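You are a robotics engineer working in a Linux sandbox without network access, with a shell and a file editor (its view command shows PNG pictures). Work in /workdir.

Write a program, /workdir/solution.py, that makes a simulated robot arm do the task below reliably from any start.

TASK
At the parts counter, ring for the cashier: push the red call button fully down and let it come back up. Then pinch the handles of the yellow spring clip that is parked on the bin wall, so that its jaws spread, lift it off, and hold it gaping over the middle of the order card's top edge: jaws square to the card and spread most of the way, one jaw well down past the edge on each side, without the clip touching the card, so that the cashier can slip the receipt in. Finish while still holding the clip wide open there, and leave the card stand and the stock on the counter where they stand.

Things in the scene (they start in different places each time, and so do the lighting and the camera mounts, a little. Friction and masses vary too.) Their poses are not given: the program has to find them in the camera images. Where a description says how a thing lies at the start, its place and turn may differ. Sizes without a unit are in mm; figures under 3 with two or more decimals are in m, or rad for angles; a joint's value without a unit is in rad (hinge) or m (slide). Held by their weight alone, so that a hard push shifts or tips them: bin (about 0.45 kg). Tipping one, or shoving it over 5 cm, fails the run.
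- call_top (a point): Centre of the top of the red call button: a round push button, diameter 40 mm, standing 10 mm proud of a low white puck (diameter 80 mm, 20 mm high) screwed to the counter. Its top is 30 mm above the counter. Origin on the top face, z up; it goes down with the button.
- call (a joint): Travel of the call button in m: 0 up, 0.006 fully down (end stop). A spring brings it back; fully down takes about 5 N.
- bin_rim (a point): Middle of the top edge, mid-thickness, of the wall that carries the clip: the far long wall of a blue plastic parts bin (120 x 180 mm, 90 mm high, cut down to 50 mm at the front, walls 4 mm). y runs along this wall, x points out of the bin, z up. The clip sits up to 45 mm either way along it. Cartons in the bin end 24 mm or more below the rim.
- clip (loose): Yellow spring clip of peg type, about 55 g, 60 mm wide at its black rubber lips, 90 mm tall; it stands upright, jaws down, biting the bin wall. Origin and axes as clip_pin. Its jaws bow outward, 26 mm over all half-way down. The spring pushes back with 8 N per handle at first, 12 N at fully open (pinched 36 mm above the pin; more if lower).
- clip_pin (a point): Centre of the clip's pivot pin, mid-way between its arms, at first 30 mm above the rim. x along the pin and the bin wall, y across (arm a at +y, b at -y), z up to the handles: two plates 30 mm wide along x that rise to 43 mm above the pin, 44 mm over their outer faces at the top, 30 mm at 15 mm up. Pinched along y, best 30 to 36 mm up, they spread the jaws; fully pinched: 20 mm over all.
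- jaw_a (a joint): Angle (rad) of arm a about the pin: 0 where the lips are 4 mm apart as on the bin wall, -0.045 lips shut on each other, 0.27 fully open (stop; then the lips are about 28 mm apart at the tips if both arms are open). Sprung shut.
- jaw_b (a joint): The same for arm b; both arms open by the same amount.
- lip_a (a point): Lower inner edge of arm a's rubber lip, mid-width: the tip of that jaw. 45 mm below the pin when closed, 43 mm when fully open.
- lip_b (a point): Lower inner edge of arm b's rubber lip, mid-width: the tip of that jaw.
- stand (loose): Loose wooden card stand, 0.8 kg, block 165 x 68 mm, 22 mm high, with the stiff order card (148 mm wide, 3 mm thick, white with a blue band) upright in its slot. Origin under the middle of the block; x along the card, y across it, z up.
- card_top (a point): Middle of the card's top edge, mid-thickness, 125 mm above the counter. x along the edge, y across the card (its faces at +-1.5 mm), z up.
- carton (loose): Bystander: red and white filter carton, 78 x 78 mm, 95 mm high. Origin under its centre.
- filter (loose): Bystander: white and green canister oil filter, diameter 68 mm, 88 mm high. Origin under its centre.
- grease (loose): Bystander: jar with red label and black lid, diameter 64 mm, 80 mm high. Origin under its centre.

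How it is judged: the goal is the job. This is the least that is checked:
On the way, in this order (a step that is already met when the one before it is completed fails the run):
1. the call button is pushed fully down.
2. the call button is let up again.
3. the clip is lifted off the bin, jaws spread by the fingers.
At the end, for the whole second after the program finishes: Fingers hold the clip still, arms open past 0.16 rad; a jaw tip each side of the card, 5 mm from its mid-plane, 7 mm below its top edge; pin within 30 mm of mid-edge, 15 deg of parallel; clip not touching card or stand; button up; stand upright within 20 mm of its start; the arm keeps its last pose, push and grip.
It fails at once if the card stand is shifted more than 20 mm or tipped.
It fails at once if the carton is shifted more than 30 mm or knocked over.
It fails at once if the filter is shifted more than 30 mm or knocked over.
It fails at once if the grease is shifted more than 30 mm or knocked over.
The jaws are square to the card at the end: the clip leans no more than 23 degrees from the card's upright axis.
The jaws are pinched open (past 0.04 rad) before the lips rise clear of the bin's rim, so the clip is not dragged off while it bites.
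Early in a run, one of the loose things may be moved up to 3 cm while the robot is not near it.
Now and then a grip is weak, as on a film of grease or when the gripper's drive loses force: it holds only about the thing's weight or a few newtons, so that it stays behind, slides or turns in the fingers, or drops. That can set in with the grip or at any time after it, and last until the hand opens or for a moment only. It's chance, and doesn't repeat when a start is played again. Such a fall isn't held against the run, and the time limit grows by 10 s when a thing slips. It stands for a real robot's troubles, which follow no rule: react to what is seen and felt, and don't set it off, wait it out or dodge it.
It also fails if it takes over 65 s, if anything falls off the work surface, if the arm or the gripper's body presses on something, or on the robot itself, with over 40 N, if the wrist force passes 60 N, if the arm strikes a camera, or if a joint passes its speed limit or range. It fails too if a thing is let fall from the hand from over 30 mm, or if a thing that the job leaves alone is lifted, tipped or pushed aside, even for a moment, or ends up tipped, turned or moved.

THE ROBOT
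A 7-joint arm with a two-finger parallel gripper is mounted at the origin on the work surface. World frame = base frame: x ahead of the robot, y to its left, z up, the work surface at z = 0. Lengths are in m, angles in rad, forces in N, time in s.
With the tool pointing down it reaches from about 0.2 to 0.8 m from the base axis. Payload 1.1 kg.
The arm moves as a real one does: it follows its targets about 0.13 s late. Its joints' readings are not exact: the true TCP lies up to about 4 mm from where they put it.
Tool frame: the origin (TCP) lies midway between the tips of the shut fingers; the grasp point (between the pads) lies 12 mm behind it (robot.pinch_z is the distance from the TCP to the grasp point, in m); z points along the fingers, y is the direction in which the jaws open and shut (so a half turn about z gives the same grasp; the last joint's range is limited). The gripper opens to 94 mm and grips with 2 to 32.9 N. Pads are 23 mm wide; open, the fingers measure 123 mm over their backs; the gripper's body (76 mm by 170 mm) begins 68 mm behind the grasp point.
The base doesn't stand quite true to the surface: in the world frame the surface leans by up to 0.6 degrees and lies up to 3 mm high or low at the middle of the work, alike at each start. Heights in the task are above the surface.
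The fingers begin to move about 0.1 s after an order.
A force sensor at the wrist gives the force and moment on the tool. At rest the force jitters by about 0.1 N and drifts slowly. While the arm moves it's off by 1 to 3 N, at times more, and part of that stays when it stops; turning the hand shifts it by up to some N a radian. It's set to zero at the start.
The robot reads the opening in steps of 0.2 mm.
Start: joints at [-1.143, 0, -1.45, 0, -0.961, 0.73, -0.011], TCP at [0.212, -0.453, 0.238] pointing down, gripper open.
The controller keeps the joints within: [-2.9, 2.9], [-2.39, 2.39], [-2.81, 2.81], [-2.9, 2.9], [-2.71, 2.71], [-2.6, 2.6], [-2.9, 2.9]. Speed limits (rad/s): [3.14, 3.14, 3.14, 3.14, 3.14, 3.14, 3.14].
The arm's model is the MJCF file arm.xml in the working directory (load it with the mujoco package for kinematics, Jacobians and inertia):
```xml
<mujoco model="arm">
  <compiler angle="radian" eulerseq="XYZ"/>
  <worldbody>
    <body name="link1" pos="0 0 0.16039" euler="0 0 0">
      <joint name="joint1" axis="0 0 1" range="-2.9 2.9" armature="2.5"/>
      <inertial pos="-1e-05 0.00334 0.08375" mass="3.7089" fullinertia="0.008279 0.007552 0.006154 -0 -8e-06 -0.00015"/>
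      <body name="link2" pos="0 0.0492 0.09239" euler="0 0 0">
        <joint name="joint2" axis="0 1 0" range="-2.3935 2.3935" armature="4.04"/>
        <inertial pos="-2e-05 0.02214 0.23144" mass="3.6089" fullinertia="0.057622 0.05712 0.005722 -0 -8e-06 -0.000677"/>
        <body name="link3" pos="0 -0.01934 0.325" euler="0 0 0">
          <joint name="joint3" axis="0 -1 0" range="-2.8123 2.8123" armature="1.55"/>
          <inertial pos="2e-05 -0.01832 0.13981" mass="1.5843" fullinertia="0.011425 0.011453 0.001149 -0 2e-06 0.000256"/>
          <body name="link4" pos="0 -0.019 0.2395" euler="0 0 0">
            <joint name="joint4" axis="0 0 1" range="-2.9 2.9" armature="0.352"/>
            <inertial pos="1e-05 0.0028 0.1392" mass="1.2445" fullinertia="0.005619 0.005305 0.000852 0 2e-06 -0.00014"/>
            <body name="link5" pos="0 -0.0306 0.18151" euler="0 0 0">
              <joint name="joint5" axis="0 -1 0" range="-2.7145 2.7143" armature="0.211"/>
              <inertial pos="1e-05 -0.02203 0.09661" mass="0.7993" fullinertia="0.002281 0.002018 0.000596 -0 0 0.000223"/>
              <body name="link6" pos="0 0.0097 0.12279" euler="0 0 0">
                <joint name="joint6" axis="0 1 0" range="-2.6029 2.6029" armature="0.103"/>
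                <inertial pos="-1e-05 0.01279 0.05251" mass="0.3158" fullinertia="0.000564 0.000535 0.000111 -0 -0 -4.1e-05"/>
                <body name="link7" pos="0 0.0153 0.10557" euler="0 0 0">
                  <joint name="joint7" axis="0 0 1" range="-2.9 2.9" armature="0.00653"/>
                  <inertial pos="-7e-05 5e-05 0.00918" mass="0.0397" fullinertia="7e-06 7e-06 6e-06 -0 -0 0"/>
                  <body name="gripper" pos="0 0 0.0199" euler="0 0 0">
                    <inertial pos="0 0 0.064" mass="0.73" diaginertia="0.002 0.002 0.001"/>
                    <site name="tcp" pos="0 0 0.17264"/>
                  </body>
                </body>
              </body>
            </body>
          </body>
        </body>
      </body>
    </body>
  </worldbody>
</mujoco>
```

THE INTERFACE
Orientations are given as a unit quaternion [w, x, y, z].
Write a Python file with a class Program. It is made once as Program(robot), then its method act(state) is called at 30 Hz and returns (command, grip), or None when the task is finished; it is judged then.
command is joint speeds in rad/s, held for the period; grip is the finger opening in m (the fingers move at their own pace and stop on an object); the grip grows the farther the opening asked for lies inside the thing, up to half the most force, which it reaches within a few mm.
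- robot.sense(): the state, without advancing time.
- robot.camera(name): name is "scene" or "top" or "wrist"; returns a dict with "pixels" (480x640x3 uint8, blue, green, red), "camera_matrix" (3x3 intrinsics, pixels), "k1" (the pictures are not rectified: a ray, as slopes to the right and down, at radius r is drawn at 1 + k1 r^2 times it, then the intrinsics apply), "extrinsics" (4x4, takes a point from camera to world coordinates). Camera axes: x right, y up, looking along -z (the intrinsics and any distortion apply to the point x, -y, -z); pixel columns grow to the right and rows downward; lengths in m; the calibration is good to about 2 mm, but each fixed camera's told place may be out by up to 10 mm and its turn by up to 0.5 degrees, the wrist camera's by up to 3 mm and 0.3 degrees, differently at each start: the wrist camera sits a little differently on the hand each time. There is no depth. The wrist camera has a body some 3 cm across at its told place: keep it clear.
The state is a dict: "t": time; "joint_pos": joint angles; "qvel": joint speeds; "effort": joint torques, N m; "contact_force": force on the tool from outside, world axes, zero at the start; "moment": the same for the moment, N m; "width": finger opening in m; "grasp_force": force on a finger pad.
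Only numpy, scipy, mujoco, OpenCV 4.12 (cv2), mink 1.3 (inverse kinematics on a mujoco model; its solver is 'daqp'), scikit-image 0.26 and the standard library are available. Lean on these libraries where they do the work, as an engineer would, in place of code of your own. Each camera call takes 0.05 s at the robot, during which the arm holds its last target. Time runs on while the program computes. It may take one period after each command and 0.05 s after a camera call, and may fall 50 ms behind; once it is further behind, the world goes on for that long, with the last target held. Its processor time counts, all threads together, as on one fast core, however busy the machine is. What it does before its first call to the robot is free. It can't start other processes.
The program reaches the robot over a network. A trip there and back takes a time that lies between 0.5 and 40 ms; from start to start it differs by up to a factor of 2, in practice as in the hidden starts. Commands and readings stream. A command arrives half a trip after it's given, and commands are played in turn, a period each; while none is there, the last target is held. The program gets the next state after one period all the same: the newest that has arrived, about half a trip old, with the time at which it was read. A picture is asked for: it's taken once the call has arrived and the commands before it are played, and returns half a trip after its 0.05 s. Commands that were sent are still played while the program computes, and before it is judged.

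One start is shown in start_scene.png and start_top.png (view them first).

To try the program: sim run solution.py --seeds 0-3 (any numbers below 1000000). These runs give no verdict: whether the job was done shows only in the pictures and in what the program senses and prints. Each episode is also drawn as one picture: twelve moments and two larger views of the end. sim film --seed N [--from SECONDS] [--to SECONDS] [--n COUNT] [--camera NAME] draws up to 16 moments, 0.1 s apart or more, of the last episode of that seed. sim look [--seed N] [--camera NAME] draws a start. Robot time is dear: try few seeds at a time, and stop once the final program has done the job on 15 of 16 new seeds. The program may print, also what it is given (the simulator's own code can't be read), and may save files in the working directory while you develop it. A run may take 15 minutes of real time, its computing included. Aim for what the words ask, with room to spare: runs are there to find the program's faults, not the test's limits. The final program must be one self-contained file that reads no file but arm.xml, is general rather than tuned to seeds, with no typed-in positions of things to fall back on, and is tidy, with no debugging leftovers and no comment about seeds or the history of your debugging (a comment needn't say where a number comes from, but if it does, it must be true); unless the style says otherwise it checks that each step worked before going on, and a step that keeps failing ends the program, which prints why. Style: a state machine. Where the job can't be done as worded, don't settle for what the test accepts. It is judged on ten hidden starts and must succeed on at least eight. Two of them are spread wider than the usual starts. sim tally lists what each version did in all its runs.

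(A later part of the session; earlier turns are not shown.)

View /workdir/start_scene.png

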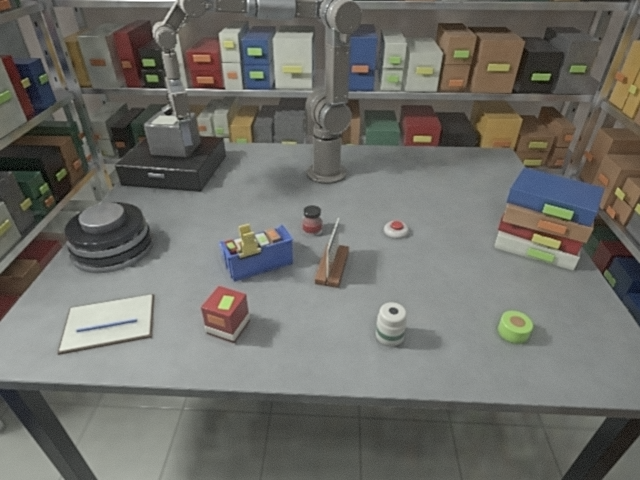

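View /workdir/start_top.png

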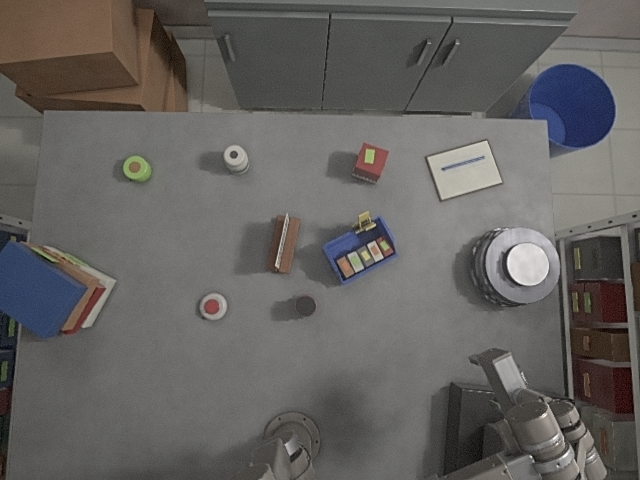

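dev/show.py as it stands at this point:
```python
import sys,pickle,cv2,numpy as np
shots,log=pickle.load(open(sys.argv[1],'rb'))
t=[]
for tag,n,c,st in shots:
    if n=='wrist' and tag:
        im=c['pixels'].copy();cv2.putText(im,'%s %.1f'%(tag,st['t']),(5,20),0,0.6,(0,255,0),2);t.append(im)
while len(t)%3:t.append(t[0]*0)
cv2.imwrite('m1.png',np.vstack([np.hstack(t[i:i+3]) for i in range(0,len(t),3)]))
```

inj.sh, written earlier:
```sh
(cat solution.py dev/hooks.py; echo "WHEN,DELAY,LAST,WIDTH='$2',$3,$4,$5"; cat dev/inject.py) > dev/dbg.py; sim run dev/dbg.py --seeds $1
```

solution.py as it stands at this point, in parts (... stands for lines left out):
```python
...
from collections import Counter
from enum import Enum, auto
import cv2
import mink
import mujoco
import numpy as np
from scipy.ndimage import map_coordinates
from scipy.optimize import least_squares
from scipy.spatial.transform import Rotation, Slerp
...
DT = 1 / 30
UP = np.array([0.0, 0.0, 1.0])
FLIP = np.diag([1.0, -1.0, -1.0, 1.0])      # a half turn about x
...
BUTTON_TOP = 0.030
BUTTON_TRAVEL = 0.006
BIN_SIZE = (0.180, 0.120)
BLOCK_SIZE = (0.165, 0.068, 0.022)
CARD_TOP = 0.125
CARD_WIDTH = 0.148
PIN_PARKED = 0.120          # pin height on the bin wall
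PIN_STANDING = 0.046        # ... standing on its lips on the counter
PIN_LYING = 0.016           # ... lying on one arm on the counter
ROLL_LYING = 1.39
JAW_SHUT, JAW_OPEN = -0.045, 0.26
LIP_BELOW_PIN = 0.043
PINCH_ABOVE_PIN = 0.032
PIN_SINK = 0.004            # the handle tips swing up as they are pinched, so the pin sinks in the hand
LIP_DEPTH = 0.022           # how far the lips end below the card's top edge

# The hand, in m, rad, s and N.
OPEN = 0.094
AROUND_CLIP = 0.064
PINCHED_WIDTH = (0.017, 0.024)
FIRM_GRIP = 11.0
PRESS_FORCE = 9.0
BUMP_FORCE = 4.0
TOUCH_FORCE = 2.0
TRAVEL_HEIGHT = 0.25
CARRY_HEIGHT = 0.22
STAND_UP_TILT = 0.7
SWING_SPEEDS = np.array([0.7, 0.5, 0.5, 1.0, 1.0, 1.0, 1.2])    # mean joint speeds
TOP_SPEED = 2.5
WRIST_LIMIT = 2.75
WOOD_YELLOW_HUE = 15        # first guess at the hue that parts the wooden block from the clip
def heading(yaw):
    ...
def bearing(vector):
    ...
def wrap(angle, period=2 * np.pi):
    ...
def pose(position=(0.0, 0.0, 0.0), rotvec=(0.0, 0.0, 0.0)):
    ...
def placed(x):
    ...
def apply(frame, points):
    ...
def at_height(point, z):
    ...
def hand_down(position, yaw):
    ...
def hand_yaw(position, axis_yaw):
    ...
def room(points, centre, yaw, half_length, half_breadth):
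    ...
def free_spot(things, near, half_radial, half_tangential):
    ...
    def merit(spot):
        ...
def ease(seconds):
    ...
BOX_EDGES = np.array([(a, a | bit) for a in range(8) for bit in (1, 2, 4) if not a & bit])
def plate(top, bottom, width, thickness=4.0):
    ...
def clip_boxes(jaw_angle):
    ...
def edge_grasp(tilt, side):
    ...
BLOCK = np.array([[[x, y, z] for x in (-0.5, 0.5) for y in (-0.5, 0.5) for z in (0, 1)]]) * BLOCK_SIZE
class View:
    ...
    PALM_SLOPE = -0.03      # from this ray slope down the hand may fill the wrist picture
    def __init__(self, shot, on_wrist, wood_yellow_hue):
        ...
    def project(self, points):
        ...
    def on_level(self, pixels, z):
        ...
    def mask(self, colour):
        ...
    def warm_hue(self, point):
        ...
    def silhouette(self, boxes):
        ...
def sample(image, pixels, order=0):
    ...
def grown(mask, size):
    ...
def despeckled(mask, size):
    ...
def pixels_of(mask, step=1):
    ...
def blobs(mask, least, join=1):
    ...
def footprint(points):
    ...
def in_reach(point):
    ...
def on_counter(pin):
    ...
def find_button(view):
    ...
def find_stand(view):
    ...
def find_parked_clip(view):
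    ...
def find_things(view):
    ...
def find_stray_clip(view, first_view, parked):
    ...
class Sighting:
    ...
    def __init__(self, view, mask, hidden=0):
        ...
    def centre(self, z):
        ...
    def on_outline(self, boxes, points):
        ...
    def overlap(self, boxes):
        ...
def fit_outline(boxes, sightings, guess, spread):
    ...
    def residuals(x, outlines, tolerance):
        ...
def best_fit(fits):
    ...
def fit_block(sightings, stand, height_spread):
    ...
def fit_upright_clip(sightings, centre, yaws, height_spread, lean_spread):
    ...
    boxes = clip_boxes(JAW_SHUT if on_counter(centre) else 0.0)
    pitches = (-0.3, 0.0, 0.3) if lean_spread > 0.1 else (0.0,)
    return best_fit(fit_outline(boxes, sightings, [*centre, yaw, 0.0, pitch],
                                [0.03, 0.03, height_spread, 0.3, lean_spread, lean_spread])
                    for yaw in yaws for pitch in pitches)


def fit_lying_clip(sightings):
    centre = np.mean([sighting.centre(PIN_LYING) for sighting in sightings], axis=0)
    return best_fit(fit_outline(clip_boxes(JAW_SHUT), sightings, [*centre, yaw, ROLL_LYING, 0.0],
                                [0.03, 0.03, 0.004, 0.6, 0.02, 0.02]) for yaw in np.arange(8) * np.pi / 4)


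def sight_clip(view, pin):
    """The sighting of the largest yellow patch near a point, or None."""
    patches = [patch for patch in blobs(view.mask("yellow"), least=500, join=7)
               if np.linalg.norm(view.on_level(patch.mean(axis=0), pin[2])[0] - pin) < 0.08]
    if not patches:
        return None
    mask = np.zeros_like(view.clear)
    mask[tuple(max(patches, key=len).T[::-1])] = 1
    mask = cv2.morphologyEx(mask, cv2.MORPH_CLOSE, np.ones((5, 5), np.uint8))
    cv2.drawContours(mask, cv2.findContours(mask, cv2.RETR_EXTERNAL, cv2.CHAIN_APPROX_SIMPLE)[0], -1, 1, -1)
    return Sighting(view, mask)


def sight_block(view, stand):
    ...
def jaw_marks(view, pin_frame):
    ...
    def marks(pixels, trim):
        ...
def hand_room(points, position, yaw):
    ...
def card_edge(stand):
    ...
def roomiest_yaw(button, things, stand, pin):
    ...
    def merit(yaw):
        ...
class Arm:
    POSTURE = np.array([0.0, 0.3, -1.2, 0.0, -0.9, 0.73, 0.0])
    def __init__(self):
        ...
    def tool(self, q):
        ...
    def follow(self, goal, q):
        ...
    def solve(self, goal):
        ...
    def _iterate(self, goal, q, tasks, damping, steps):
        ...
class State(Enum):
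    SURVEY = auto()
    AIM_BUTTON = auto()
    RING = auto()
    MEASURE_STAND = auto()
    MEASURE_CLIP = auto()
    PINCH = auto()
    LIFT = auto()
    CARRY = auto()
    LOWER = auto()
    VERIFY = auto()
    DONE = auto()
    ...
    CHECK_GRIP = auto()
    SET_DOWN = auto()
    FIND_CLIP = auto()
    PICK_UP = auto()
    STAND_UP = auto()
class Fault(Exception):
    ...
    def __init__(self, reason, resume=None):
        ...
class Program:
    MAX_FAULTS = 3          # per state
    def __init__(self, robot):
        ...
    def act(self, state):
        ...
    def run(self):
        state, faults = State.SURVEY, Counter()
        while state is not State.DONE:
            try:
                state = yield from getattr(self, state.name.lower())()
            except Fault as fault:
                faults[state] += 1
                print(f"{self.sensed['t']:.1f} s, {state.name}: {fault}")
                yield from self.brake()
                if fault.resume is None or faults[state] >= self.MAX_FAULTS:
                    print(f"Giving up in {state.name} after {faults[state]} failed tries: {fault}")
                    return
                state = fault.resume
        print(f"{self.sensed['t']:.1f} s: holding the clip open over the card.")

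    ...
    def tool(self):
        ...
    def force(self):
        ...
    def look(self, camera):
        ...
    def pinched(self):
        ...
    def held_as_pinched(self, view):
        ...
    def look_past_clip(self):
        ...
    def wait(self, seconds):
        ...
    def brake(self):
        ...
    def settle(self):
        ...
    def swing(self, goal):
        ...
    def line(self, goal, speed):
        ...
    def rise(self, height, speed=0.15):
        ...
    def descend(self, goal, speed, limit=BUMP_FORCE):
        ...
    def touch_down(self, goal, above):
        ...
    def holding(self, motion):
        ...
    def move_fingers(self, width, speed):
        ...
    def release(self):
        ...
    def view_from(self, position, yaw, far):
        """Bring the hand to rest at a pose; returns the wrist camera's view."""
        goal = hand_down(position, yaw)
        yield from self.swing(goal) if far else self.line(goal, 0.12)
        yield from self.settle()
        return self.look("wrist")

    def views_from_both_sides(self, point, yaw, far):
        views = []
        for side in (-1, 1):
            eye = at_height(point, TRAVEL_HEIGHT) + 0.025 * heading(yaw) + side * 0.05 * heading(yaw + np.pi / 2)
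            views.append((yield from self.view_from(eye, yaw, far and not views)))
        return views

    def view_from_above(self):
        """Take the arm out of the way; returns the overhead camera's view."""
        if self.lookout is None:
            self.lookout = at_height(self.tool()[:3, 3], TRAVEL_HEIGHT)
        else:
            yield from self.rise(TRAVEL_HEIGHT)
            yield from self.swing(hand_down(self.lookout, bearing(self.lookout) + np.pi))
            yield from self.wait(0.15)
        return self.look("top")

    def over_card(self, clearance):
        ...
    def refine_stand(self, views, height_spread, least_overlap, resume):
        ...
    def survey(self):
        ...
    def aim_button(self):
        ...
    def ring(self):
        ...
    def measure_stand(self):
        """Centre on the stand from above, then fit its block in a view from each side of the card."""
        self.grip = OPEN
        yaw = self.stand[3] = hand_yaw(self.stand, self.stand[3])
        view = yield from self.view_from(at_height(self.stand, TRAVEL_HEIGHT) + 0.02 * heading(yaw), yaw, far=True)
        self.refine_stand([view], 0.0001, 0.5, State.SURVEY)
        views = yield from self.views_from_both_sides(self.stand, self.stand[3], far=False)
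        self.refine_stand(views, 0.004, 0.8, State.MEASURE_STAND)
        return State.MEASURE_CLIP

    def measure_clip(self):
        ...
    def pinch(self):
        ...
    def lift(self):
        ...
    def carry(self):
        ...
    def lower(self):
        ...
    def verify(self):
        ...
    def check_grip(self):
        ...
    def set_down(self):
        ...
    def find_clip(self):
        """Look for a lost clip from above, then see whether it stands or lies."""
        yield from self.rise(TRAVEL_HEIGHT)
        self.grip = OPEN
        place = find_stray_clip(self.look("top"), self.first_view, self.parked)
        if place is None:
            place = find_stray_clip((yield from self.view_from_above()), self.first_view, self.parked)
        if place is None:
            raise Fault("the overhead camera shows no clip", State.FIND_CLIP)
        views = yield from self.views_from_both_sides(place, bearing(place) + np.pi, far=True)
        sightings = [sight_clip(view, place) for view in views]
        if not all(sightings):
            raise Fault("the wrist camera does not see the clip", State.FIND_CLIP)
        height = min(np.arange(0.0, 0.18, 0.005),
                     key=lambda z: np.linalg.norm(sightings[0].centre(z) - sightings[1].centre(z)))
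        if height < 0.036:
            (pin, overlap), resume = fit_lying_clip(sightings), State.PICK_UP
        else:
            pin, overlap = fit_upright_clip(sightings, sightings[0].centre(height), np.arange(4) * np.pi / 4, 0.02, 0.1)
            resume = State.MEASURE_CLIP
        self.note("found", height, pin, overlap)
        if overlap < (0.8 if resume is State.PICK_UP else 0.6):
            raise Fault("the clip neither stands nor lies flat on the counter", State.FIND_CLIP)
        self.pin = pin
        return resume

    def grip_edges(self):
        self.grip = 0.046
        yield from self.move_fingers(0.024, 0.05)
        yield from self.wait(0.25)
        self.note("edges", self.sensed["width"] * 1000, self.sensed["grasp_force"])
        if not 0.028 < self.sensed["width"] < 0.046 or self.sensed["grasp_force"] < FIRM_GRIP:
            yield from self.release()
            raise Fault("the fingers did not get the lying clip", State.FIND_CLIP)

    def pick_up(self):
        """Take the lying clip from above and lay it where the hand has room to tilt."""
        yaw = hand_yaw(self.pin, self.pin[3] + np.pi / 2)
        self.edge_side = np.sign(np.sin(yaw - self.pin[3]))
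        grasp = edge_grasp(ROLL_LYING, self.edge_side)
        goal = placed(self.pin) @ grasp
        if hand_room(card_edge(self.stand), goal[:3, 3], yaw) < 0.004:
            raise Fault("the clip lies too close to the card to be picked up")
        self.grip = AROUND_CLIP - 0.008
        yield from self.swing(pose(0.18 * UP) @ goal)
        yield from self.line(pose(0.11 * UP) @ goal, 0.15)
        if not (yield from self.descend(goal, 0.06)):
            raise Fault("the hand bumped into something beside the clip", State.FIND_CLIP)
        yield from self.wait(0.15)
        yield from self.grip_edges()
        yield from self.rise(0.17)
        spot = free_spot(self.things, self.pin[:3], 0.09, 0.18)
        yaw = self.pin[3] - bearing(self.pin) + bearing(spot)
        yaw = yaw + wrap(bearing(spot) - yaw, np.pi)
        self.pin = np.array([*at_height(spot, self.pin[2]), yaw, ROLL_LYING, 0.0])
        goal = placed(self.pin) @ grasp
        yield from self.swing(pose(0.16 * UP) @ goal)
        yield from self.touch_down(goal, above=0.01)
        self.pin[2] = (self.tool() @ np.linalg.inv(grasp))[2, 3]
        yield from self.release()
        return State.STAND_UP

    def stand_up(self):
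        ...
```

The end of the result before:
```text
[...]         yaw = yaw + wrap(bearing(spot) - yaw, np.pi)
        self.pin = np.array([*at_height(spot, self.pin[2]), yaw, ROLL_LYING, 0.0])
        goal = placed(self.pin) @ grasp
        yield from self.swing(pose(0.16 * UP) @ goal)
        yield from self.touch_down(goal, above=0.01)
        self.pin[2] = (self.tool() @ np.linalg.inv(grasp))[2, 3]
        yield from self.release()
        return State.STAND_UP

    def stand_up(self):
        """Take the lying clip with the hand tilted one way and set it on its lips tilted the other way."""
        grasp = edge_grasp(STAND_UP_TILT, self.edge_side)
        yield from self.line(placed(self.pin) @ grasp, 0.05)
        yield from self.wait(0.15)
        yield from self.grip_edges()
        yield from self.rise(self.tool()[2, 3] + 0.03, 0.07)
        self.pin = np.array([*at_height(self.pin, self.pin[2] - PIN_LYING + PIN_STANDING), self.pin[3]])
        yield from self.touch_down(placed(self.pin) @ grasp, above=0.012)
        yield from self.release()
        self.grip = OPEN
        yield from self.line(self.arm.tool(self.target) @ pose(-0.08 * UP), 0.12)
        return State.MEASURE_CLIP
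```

```bash
cd /workdir; python - <<'E'
exec(open('dev/ed.py').read())
sub('''        """Take the arm out of the way; returns the overhead camera's view."""
        if self.lookout is None:
            self.lookout = at_height(self.tool()[:3, 3], TRAVEL_HEIGHT)''','''        """The overhead camera's view: at first from the start pose, later with the arm drawn in there."""
        if self.lookout is None:
            self.lookout = at_height(0.7 * self.tool()[:3, 3], TRAVEL_HEIGHT + 0.05)''')
sub('''        yaw = self.pin[3] - bearing(self.pin) + bearing(spot)
        yaw = yaw + wrap(bearing(spot) - yaw, np.pi)
''','''        yaw = self.pin[3] - bearing(self.pin) + bearing(spot)
        yaw += wrap(bearing(spot) - yaw, np.pi)     # pin axis radial, by the shorter turn of the wrist
''')
sub('print(f"Giving up in {state.name} after {faults[state]} failed tries: {fault}")','print(f"Giving up in {state.name} at try {faults[state]}: {fault}")')
save()
E
cat solution.py dev/hooks.py - > dev/dbg.py <<'E'
_Q=Program
class Program(_Q):
    def verify(s):
        r=yield from _P.verify(s)
        z=s.tool()[2,3]; rest=yield from s.settle(); g=s.arm.tool(s.target); d=0
        while (s.force()-rest)[2]<1.5 and d<0.03:
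            d+=0.006*DT; yield s.arm.follow(pose(-d*UP)@g,s.target)
        print('clearance to contact mm',(z-s.tool()[2,3])*1000)
        return r
E
rm dev/runs/*; sim run dev/dbg.py --seeds 158
cat solution.py dev/hooks.py - > dev/dbg.py <<'E'
_Q=Program
class Program(_Q):
    t0=None
    def survey(s):
        s.rung=True
        return (yield from _P.survey(s))
    def act(s,st):
        if s.tag=='LIFT' and s.t0 is None: s.t0=st['t']
        k=st['t']-s.t0 if s.t0 else 99
        if k<1.9: st=dict(st,width=0.02,grasp_force=16.) if k<1.75 else dict(st,width=0.01)
        r=_Q.act(s,st)
        return (r[0],0.052) if k<1.3 else r
E
sim run dev/dbg.py --seeds 11;  sh dev/inj.sh 12 LIFT 1.5 0.4 0.06
```

```text
seed 158: ran (28.82 s)
  peaks (forces smoothed over 0.04 s; joint_speed as a share of its limit): {'wrist_N': 11.58, 'joint_speed': 0.65}
  printed:
       8.5 button 11.119 6.23 -0.347
       10.4 stand [0.5444 0.2358 0.     2.8877] 0.963
       12.7 stand [0.5447 0.2356 0.0017 2.8841] 0.979
       14.9 clip [0.5978 0.0716 0.1204 1.7487 0.0004 0.0023] 0.927
       18.4 pinch 19.995 [ 0.3518 -0.7999  3.17  ]
       20.1 marks [-0.0432  1.9968 -1.0016]
       21.3 marks [0.6129 1.9541 0.3141]
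       21.3 stand [0.5452 0.2354 0.0017 2.8862] 0.977
       23.5 marks [0.4224 0.997  0.0145]
       23.5 stand [0.5462 0.236  0.0017 2.8808] 0.984
       23.6 miss [0.2085 0.3964 1.012 ] 0.326
    clearance to contact mm 19.71528899485825
    27.4 s: holding the clip open over the card.
       27.4 end w=0.0200 F=16.1
       saved /workdir/dev/runs/r_366023.pkl button [ 0.3782 -0.3104  0.03  ]
seed 158 drawn, picture: /workdir/pics/film_26_158.png
1 run
seed 11: ran (29.33 s, 0.23 s of it while the program computed)
  peaks (forces smoothed over 0.04 s; joint_speed as a share of its limit): {'wrist_N': 1.31, 'joint_speed': 0.43}
  printed:
       1.6 stand [ 0.5078 -0.1887  0.      2.5644] 0.982
       3.7 stand [ 0.5074 -0.1884  0.0021  2.5687] 0.977
       7.0 clip [ 0.4282  0.3266  0.1205  4.1939  0.0074 -0.005 ] 0.927
       10.5 pinch 19.995 [ 2.0478 -1.6377  3.2096]
       12.2 marks [-21.9969 -84.6222 -17.995 ]
    12.2 s, LIFT: the clip has moved in the fingers
       15.5 found 0.15 [ 0.4276  0.3254  0.1219  1.0879 -0.0195  0.0136] 0.932
       17.7 clip [ 0.4283  0.3263  0.12    4.1964  0.0097 -0.0089] 0.947
       22.0 pinch 19.995 [ 1.6263 -1.3715  2.1312]
       23.7 marks [-0.111  -0.2616  0.0062]
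       25.6 marks [-1.6453  0.7336 -1.0285]
       25.6 stand [ 0.5088 -0.1895  0.0021  2.5627] 0.987
       27.8 marks [-1.1008 -0.2606 -1.0054]
       27.8 stand [ 0.5097 -0.1893  0.0021  2.5645] 0.994
       27.9 miss [-0.2841  0.7169  0.9839] -0.142
    27.9 s: holding the clip open over the card.
       27.9 end w=0.0200 F=16.3
       saved /workdir/dev/runs/r_365424.pkl button [ 0.4554 -0.0297  0.03  ]
seed 11 drawn, picture: /workdir/pics/film_27_11.png
1 run
seed 12: ran (33.01 s, 1.18 s of it while the program computed)
  peaks (forces smoothed over 0.04 s; joint_speed as a share of its limit): {'wrist_N': 1.28, 'joint_speed': 0.71}
  printed:
       2.0 stand [ 0.6091 -0.0482  0.      3.1635] 0.972
       4.0 stand [ 0.6083 -0.048   0.0054  3.1642] 0.985
       6.6 clip [ 0.4476 -0.1993  0.1211  4.173  -0.0003  0.0007] 0.94
       10.1 pinch 19.685 [3.898  0.1639 3.9101]
    11.7 s, LIFT: the pinch gave way (opening 21 mm, force 9 N)
       12.2 marks [ -0.588  -45.9984 -12.4253]
    14.5 s, SET_DOWN: the clip has dropped
       17.7 found 0.095 [ 0.4197 -0.1924  0.0941  2.5865 -0.075  -0.2616] 0.727
       19.9 clip [ 0.4192 -0.1953  0.0966  2.6065  0.1698 -0.2109] 0.607
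    19.9 s, MEASURE_CLIP: the clip's outline does not fit
       22.9 found 0.1 [ 0.4209 -0.1964  0.1008  0.7433  0.0253  0.0567] 0.682
       25.5 clip [ 0.422  -0.1962  0.1002  3.8028  0.2198  0.0852] 0.535
    25.5 s, MEASURE_CLIP: the clip's outline does not fit
       29.0 found 0.095 [ 0.4195 -0.1915  0.0811  2.6055 -0.2336 -0.2511] 0.719
       31.2 clip [ 0.4204 -0.1933  0.1061  2.5924  0.1223 -0.2068] 0.607
    31.2 s, MEASURE_CLIP: the clip's outline does not fit
    Giving up in MEASURE_CLIP at try 3: the clip's outline does not fit
       31.6 end w=0.0939 F=0.0
       saved /workdir/dev/runs/r_378287.pkl button [0.4011 0.398  0.03  ]
seed 12 drawn, picture: /workdir/pics/film_28_12.png
1 run
```

```bash
cd /workdir; python - <<'E'
import pickle
sh,log=pickle.load(open('dev/runs/r_378287.pkl','rb'))
pickle.dump(([s for s in sh if s[3]['t']>12 and s[1]=='wrist'][:6],log),open('dev/x.pkl','wb'))
E
python dev/show.py dev/x.pkl
```

View /workdir/m1.png

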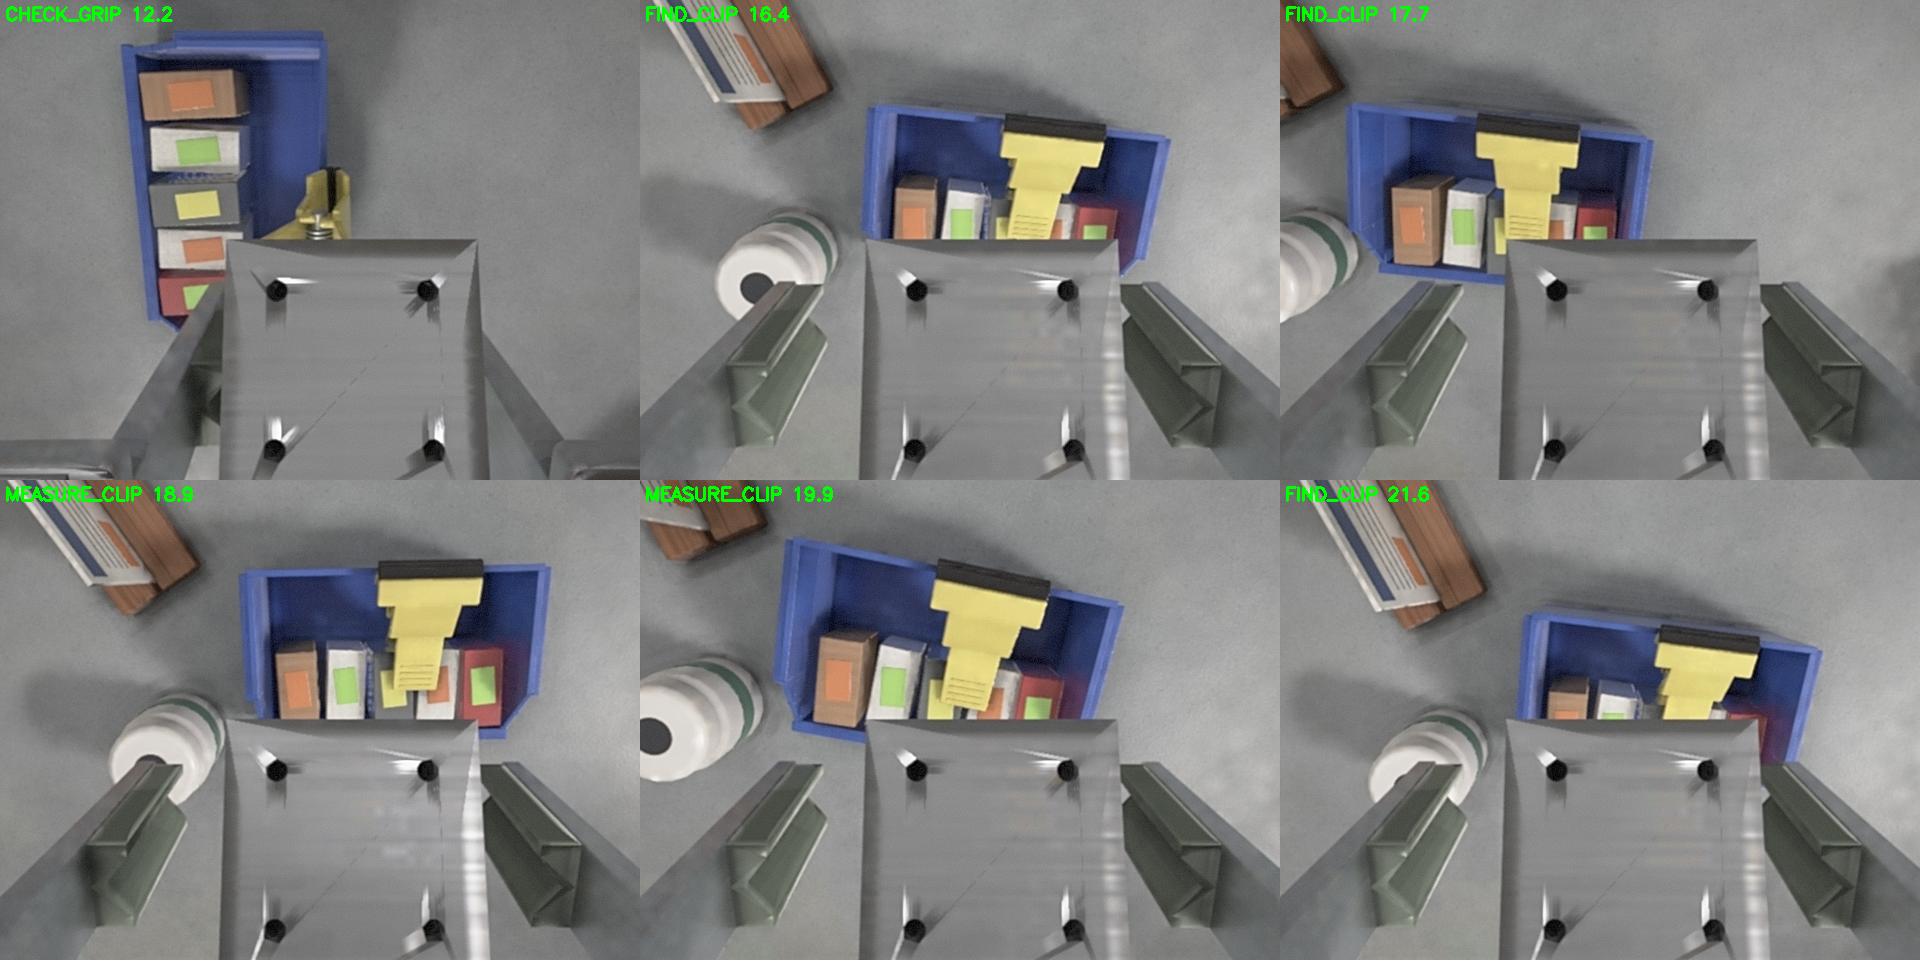

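```bash
cd /workdir; python - <<'E'
exec(open('dev/ed.py').read())
sub('LIP_DEPTH = 0.022 ','LIP_DEPTH = 0.027 ')
span('def fit_lying_clip','def sight_clip','''def fit_lying_clip(sightings, height):
    """Fit a clip that lies on one arm: flat on the counter, or tilted on top of something."""
    z, height_spread, lean_spread = (PIN_LYING, 0.004, 0.02) if height < 0.036 else (height - 0.01, 0.015, 0.3)
    centre = np.mean([sighting.centre(z) for sighting in sightings], axis=0)
    return best_fit(fit_outline(clip_boxes(JAW_SHUT), sightings, [*centre, yaw, ROLL_LYING, 0.0],
                                [0.03, 0.03, height_spread, 0.6, lean_spread, lean_spread])
                    for yaw in np.arange(8) * np.pi / 4)


''')
span('    def views_from_both_sides','    def view_from_above','''    def views_from_both_sides(self, position, yaw):
        views = []
        for side in (-1, 1):
            views.append((yield from self.view_from(position + side * 0.05 * heading(yaw + np.pi / 2), yaw, far=False)))
        return views

''')
sub('''        views = yield from self.views_from_both_sides(self.stand, self.stand[3], far=False)
''','''        yaw = self.stand[3]
        views = yield from self.views_from_both_sides(at_height(self.stand, TRAVEL_HEIGHT) + 0.025 * heading(yaw), yaw)
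''')
span('''        views = yield from self.views_from_both_sides(place''','''    def grip_edges''','''        yaw = bearing(place) + np.pi
        eye = (TRAVEL_HEIGHT - place[2]) * UP + 0.055 * heading(yaw)
        sightings = [sight_clip((yield from self.view_from(place + eye, yaw, far=True)), place)]
        if all(sightings):
            place = sightings[0].centre(place[2])
            views = yield from self.views_from_both_sides(place + eye, yaw)
            sightings = [sight_clip(view, place) for view in views]
        if not all(sightings):
            raise Fault("the wrist camera does not see the clip", State.FIND_CLIP)
        height = min(np.arange(0.0, 0.18, 0.005),
                     key=lambda z: np.linalg.norm(sightings[0].centre(z) - sightings[1].centre(z)))
        fits = [fit_lying_clip(sightings, height)]
        if height > 0.036:
            fits.append(fit_upright_clip(sightings, sightings[0].centre(height), np.arange(4) * np.pi / 4, 0.02, 0.1))
        pin, overlap = best_fit(fits)
        self.note("found", height, fits)
        if overlap < 0.7 or abs(pin[5]) > 0.6:
            raise Fault("the clip neither stands nor lies on an arm", State.FIND_CLIP)
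        self.pin = pin
        return State.PICK_UP if abs(pin[4]) > ROLL_LYING / 2 else State.MEASURE_CLIP

''')
sub('grasp = edge_grasp(ROLL_LYING, self.edge_side)','grasp = edge_grasp(min(self.pin[4], ROLL_LYING + 0.4), self.edge_side)')
sub('if hand_room(card_edge(self.stand), goal[:3, 3], yaw) < 0.004:','if goal[2, 3] < 0.055 and hand_room(card_edge(self.stand), goal[:3, 3], yaw) < 0.004:')
sub('self.rise(0.17)','self.rise(0.19)')
sub('at_height(spot, self.pin[2]), yaw','at_height(spot, PIN_LYING + self.stand[2]), yaw')
sub('self.swing(pose(0.16 * UP) @ goal)','self.swing(pose(0.17 * UP) @ goal)')
save()
E
sh dev/inj.sh 12 LIFT 1.5 0.4 0.06; sh dev/inj.sh 13 LIFT 1.2 0.2 0.06
```

```text
seed 12: ran (55.11 s, 0.33 s of it while the program computed)
  peaks (forces smoothed over 0.04 s; joint_speed as a share of its limit): {'wrist_N': 17.62, 'joint_speed': 0.71}
  printed:
       2.0 stand [ 0.6091 -0.0482  0.      3.1635] 0.972
       4.0 stand [ 0.6083 -0.048   0.0054  3.1642] 0.985
       6.5 clip [ 0.4475 -0.1994  0.121   4.1707 -0.0003 -0.0006] 0.942
       10.0 pinch 19.685 [3.8509 0.1724 3.8918]
    11.7 s, LIFT: the pinch gave way (opening 21 mm, force 9 N)
       12.2 marks [ 28.4288 -82.0004 -12.5802]
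    14.4 s, SET_DOWN: the clip has dropped
       18.5 found 0.025 [(array([ 0.4509, -0.3958,  0.0187,  5.7428,  1.3939, -0.0002]), np.float64(0.9195320302468255))]
       23.7 edges 39.68 16.45
       32.1 edges 39.525 16.452
       41.9 clip [ 0.2491  0.2157  0.0494  3.8749  0.0013 -0.0011] 0.885
       46.8 pinch 19.84 [ 3.7112  0.2596 -4.8635]
       49.1 marks [-0.5408  0.0021  0.0005]
       51.2 marks [-0.0079 -0.9933  0.9669]
       51.2 stand [ 0.6092 -0.0487  0.0054  3.1725] 0.986
       53.6 marks [-0.5523 -2.0074  1.0048]
       53.6 stand [ 0.6099 -0.0485  0.0054  3.1691] 0.994
       53.7 miss [-0.0415 -0.0121  0.9714] 0.197
    53.7 s: holding the clip open over the card.
       53.7 end w=0.0198 F=16.3
       saved /workdir/dev/runs/r_378287.pkl button [0.4011 0.398  0.03  ]
seed 12 drawn, picture: /workdir/pics/film_29_12.png
1 run
seed 13: ran (32.43 s, 1.69 s of it while the program computed)
  peaks (forces smoothed over 0.04 s; joint_speed as a share of its limit): {'wrist_N': 1.98, 'joint_speed': 0.67}
  printed:
       2.2 stand [0.6055 0.0299 0.     2.4764] 0.986
       4.3 stand [0.605  0.0306 0.0038 2.479 ] 0.979
       6.3 clip [ 0.5335 -0.339   0.122   1.5054 -0.0006  0.0043] 0.928
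       9.8 pinch 19.995 [ 0.6062 -0.7424  4.9676]
    11.1 s, LIFT: the pinch gave way (opening 22 mm, force 10 N)
       15.4 found 0.07 [(array([ 0.484 , -0.3617,  0.0518,  4.8955,  0.7983,  0.0049]), np.float64(0.7377302589205205)), (array([ 0.4995, -0.3587,  0.058 ,  1.7612, -0.1892, -0.0092]), np.float64(0.7396712572190137))]
       18.1 clip [ 0.4951 -0.3576  0.0454  1.8925 -0.0043  0.0049] 0.624
    18.1 s, MEASURE_CLIP: the clip's outline does not fit
       21.8 found 0.07 [(array([ 0.4824, -0.3603,  0.0496,  4.8003,  0.9054,  0.034 ]), np.float64(0.7449834899669799)), (array([ 0.4995, -0.3587,  0.0575,  1.7634, -0.1879, -0.0083]), np.float64(0.7451829723674384))]
       24.5 clip [ 0.4943 -0.3578  0.0464  1.8976 -0.0045  0.0045] 0.623
    24.5 s, MEASURE_CLIP: the clip's outline does not fit
       28.2 found 0.07 [(array([ 0.4831, -0.3601,  0.051 ,  4.8196,  0.8779,  0.0164]), np.float64(0.7460418794688458)), (array([ 0.4994, -0.3587,  0.0578,  1.7631, -0.1888, -0.0078]), np.float64(0.7463670411985018))]
       30.9 clip [ 0.4948 -0.3575  0.0454  1.8719 -0.0032  0.0047] 0.622
    30.9 s, MEASURE_CLIP: the clip's outline does not fit
    Giving up in MEASURE_CLIP at try 3: the clip's outline does not fit
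       31.0 end w=0.0939 F=0.0
       saved /workdir/dev/runs/r_394891.pkl button [0.5231 0.2365 0.03  ]
seed 13 drawn, picture: /workdir/pics/film_30_13.png
1 run
```

```bash
cd /workdir; python - <<'E'
import pickle
sh,log=pickle.load(open('dev/runs/r_394891.pkl','rb'))
pickle.dump(([s for s in sh if s[3]['t']>12 and s[1]=='wrist'][:3],log),open('dev/x.pkl','wb'))
E
python dev/show.py dev/x.pkl
```

View /workdir/m1.png

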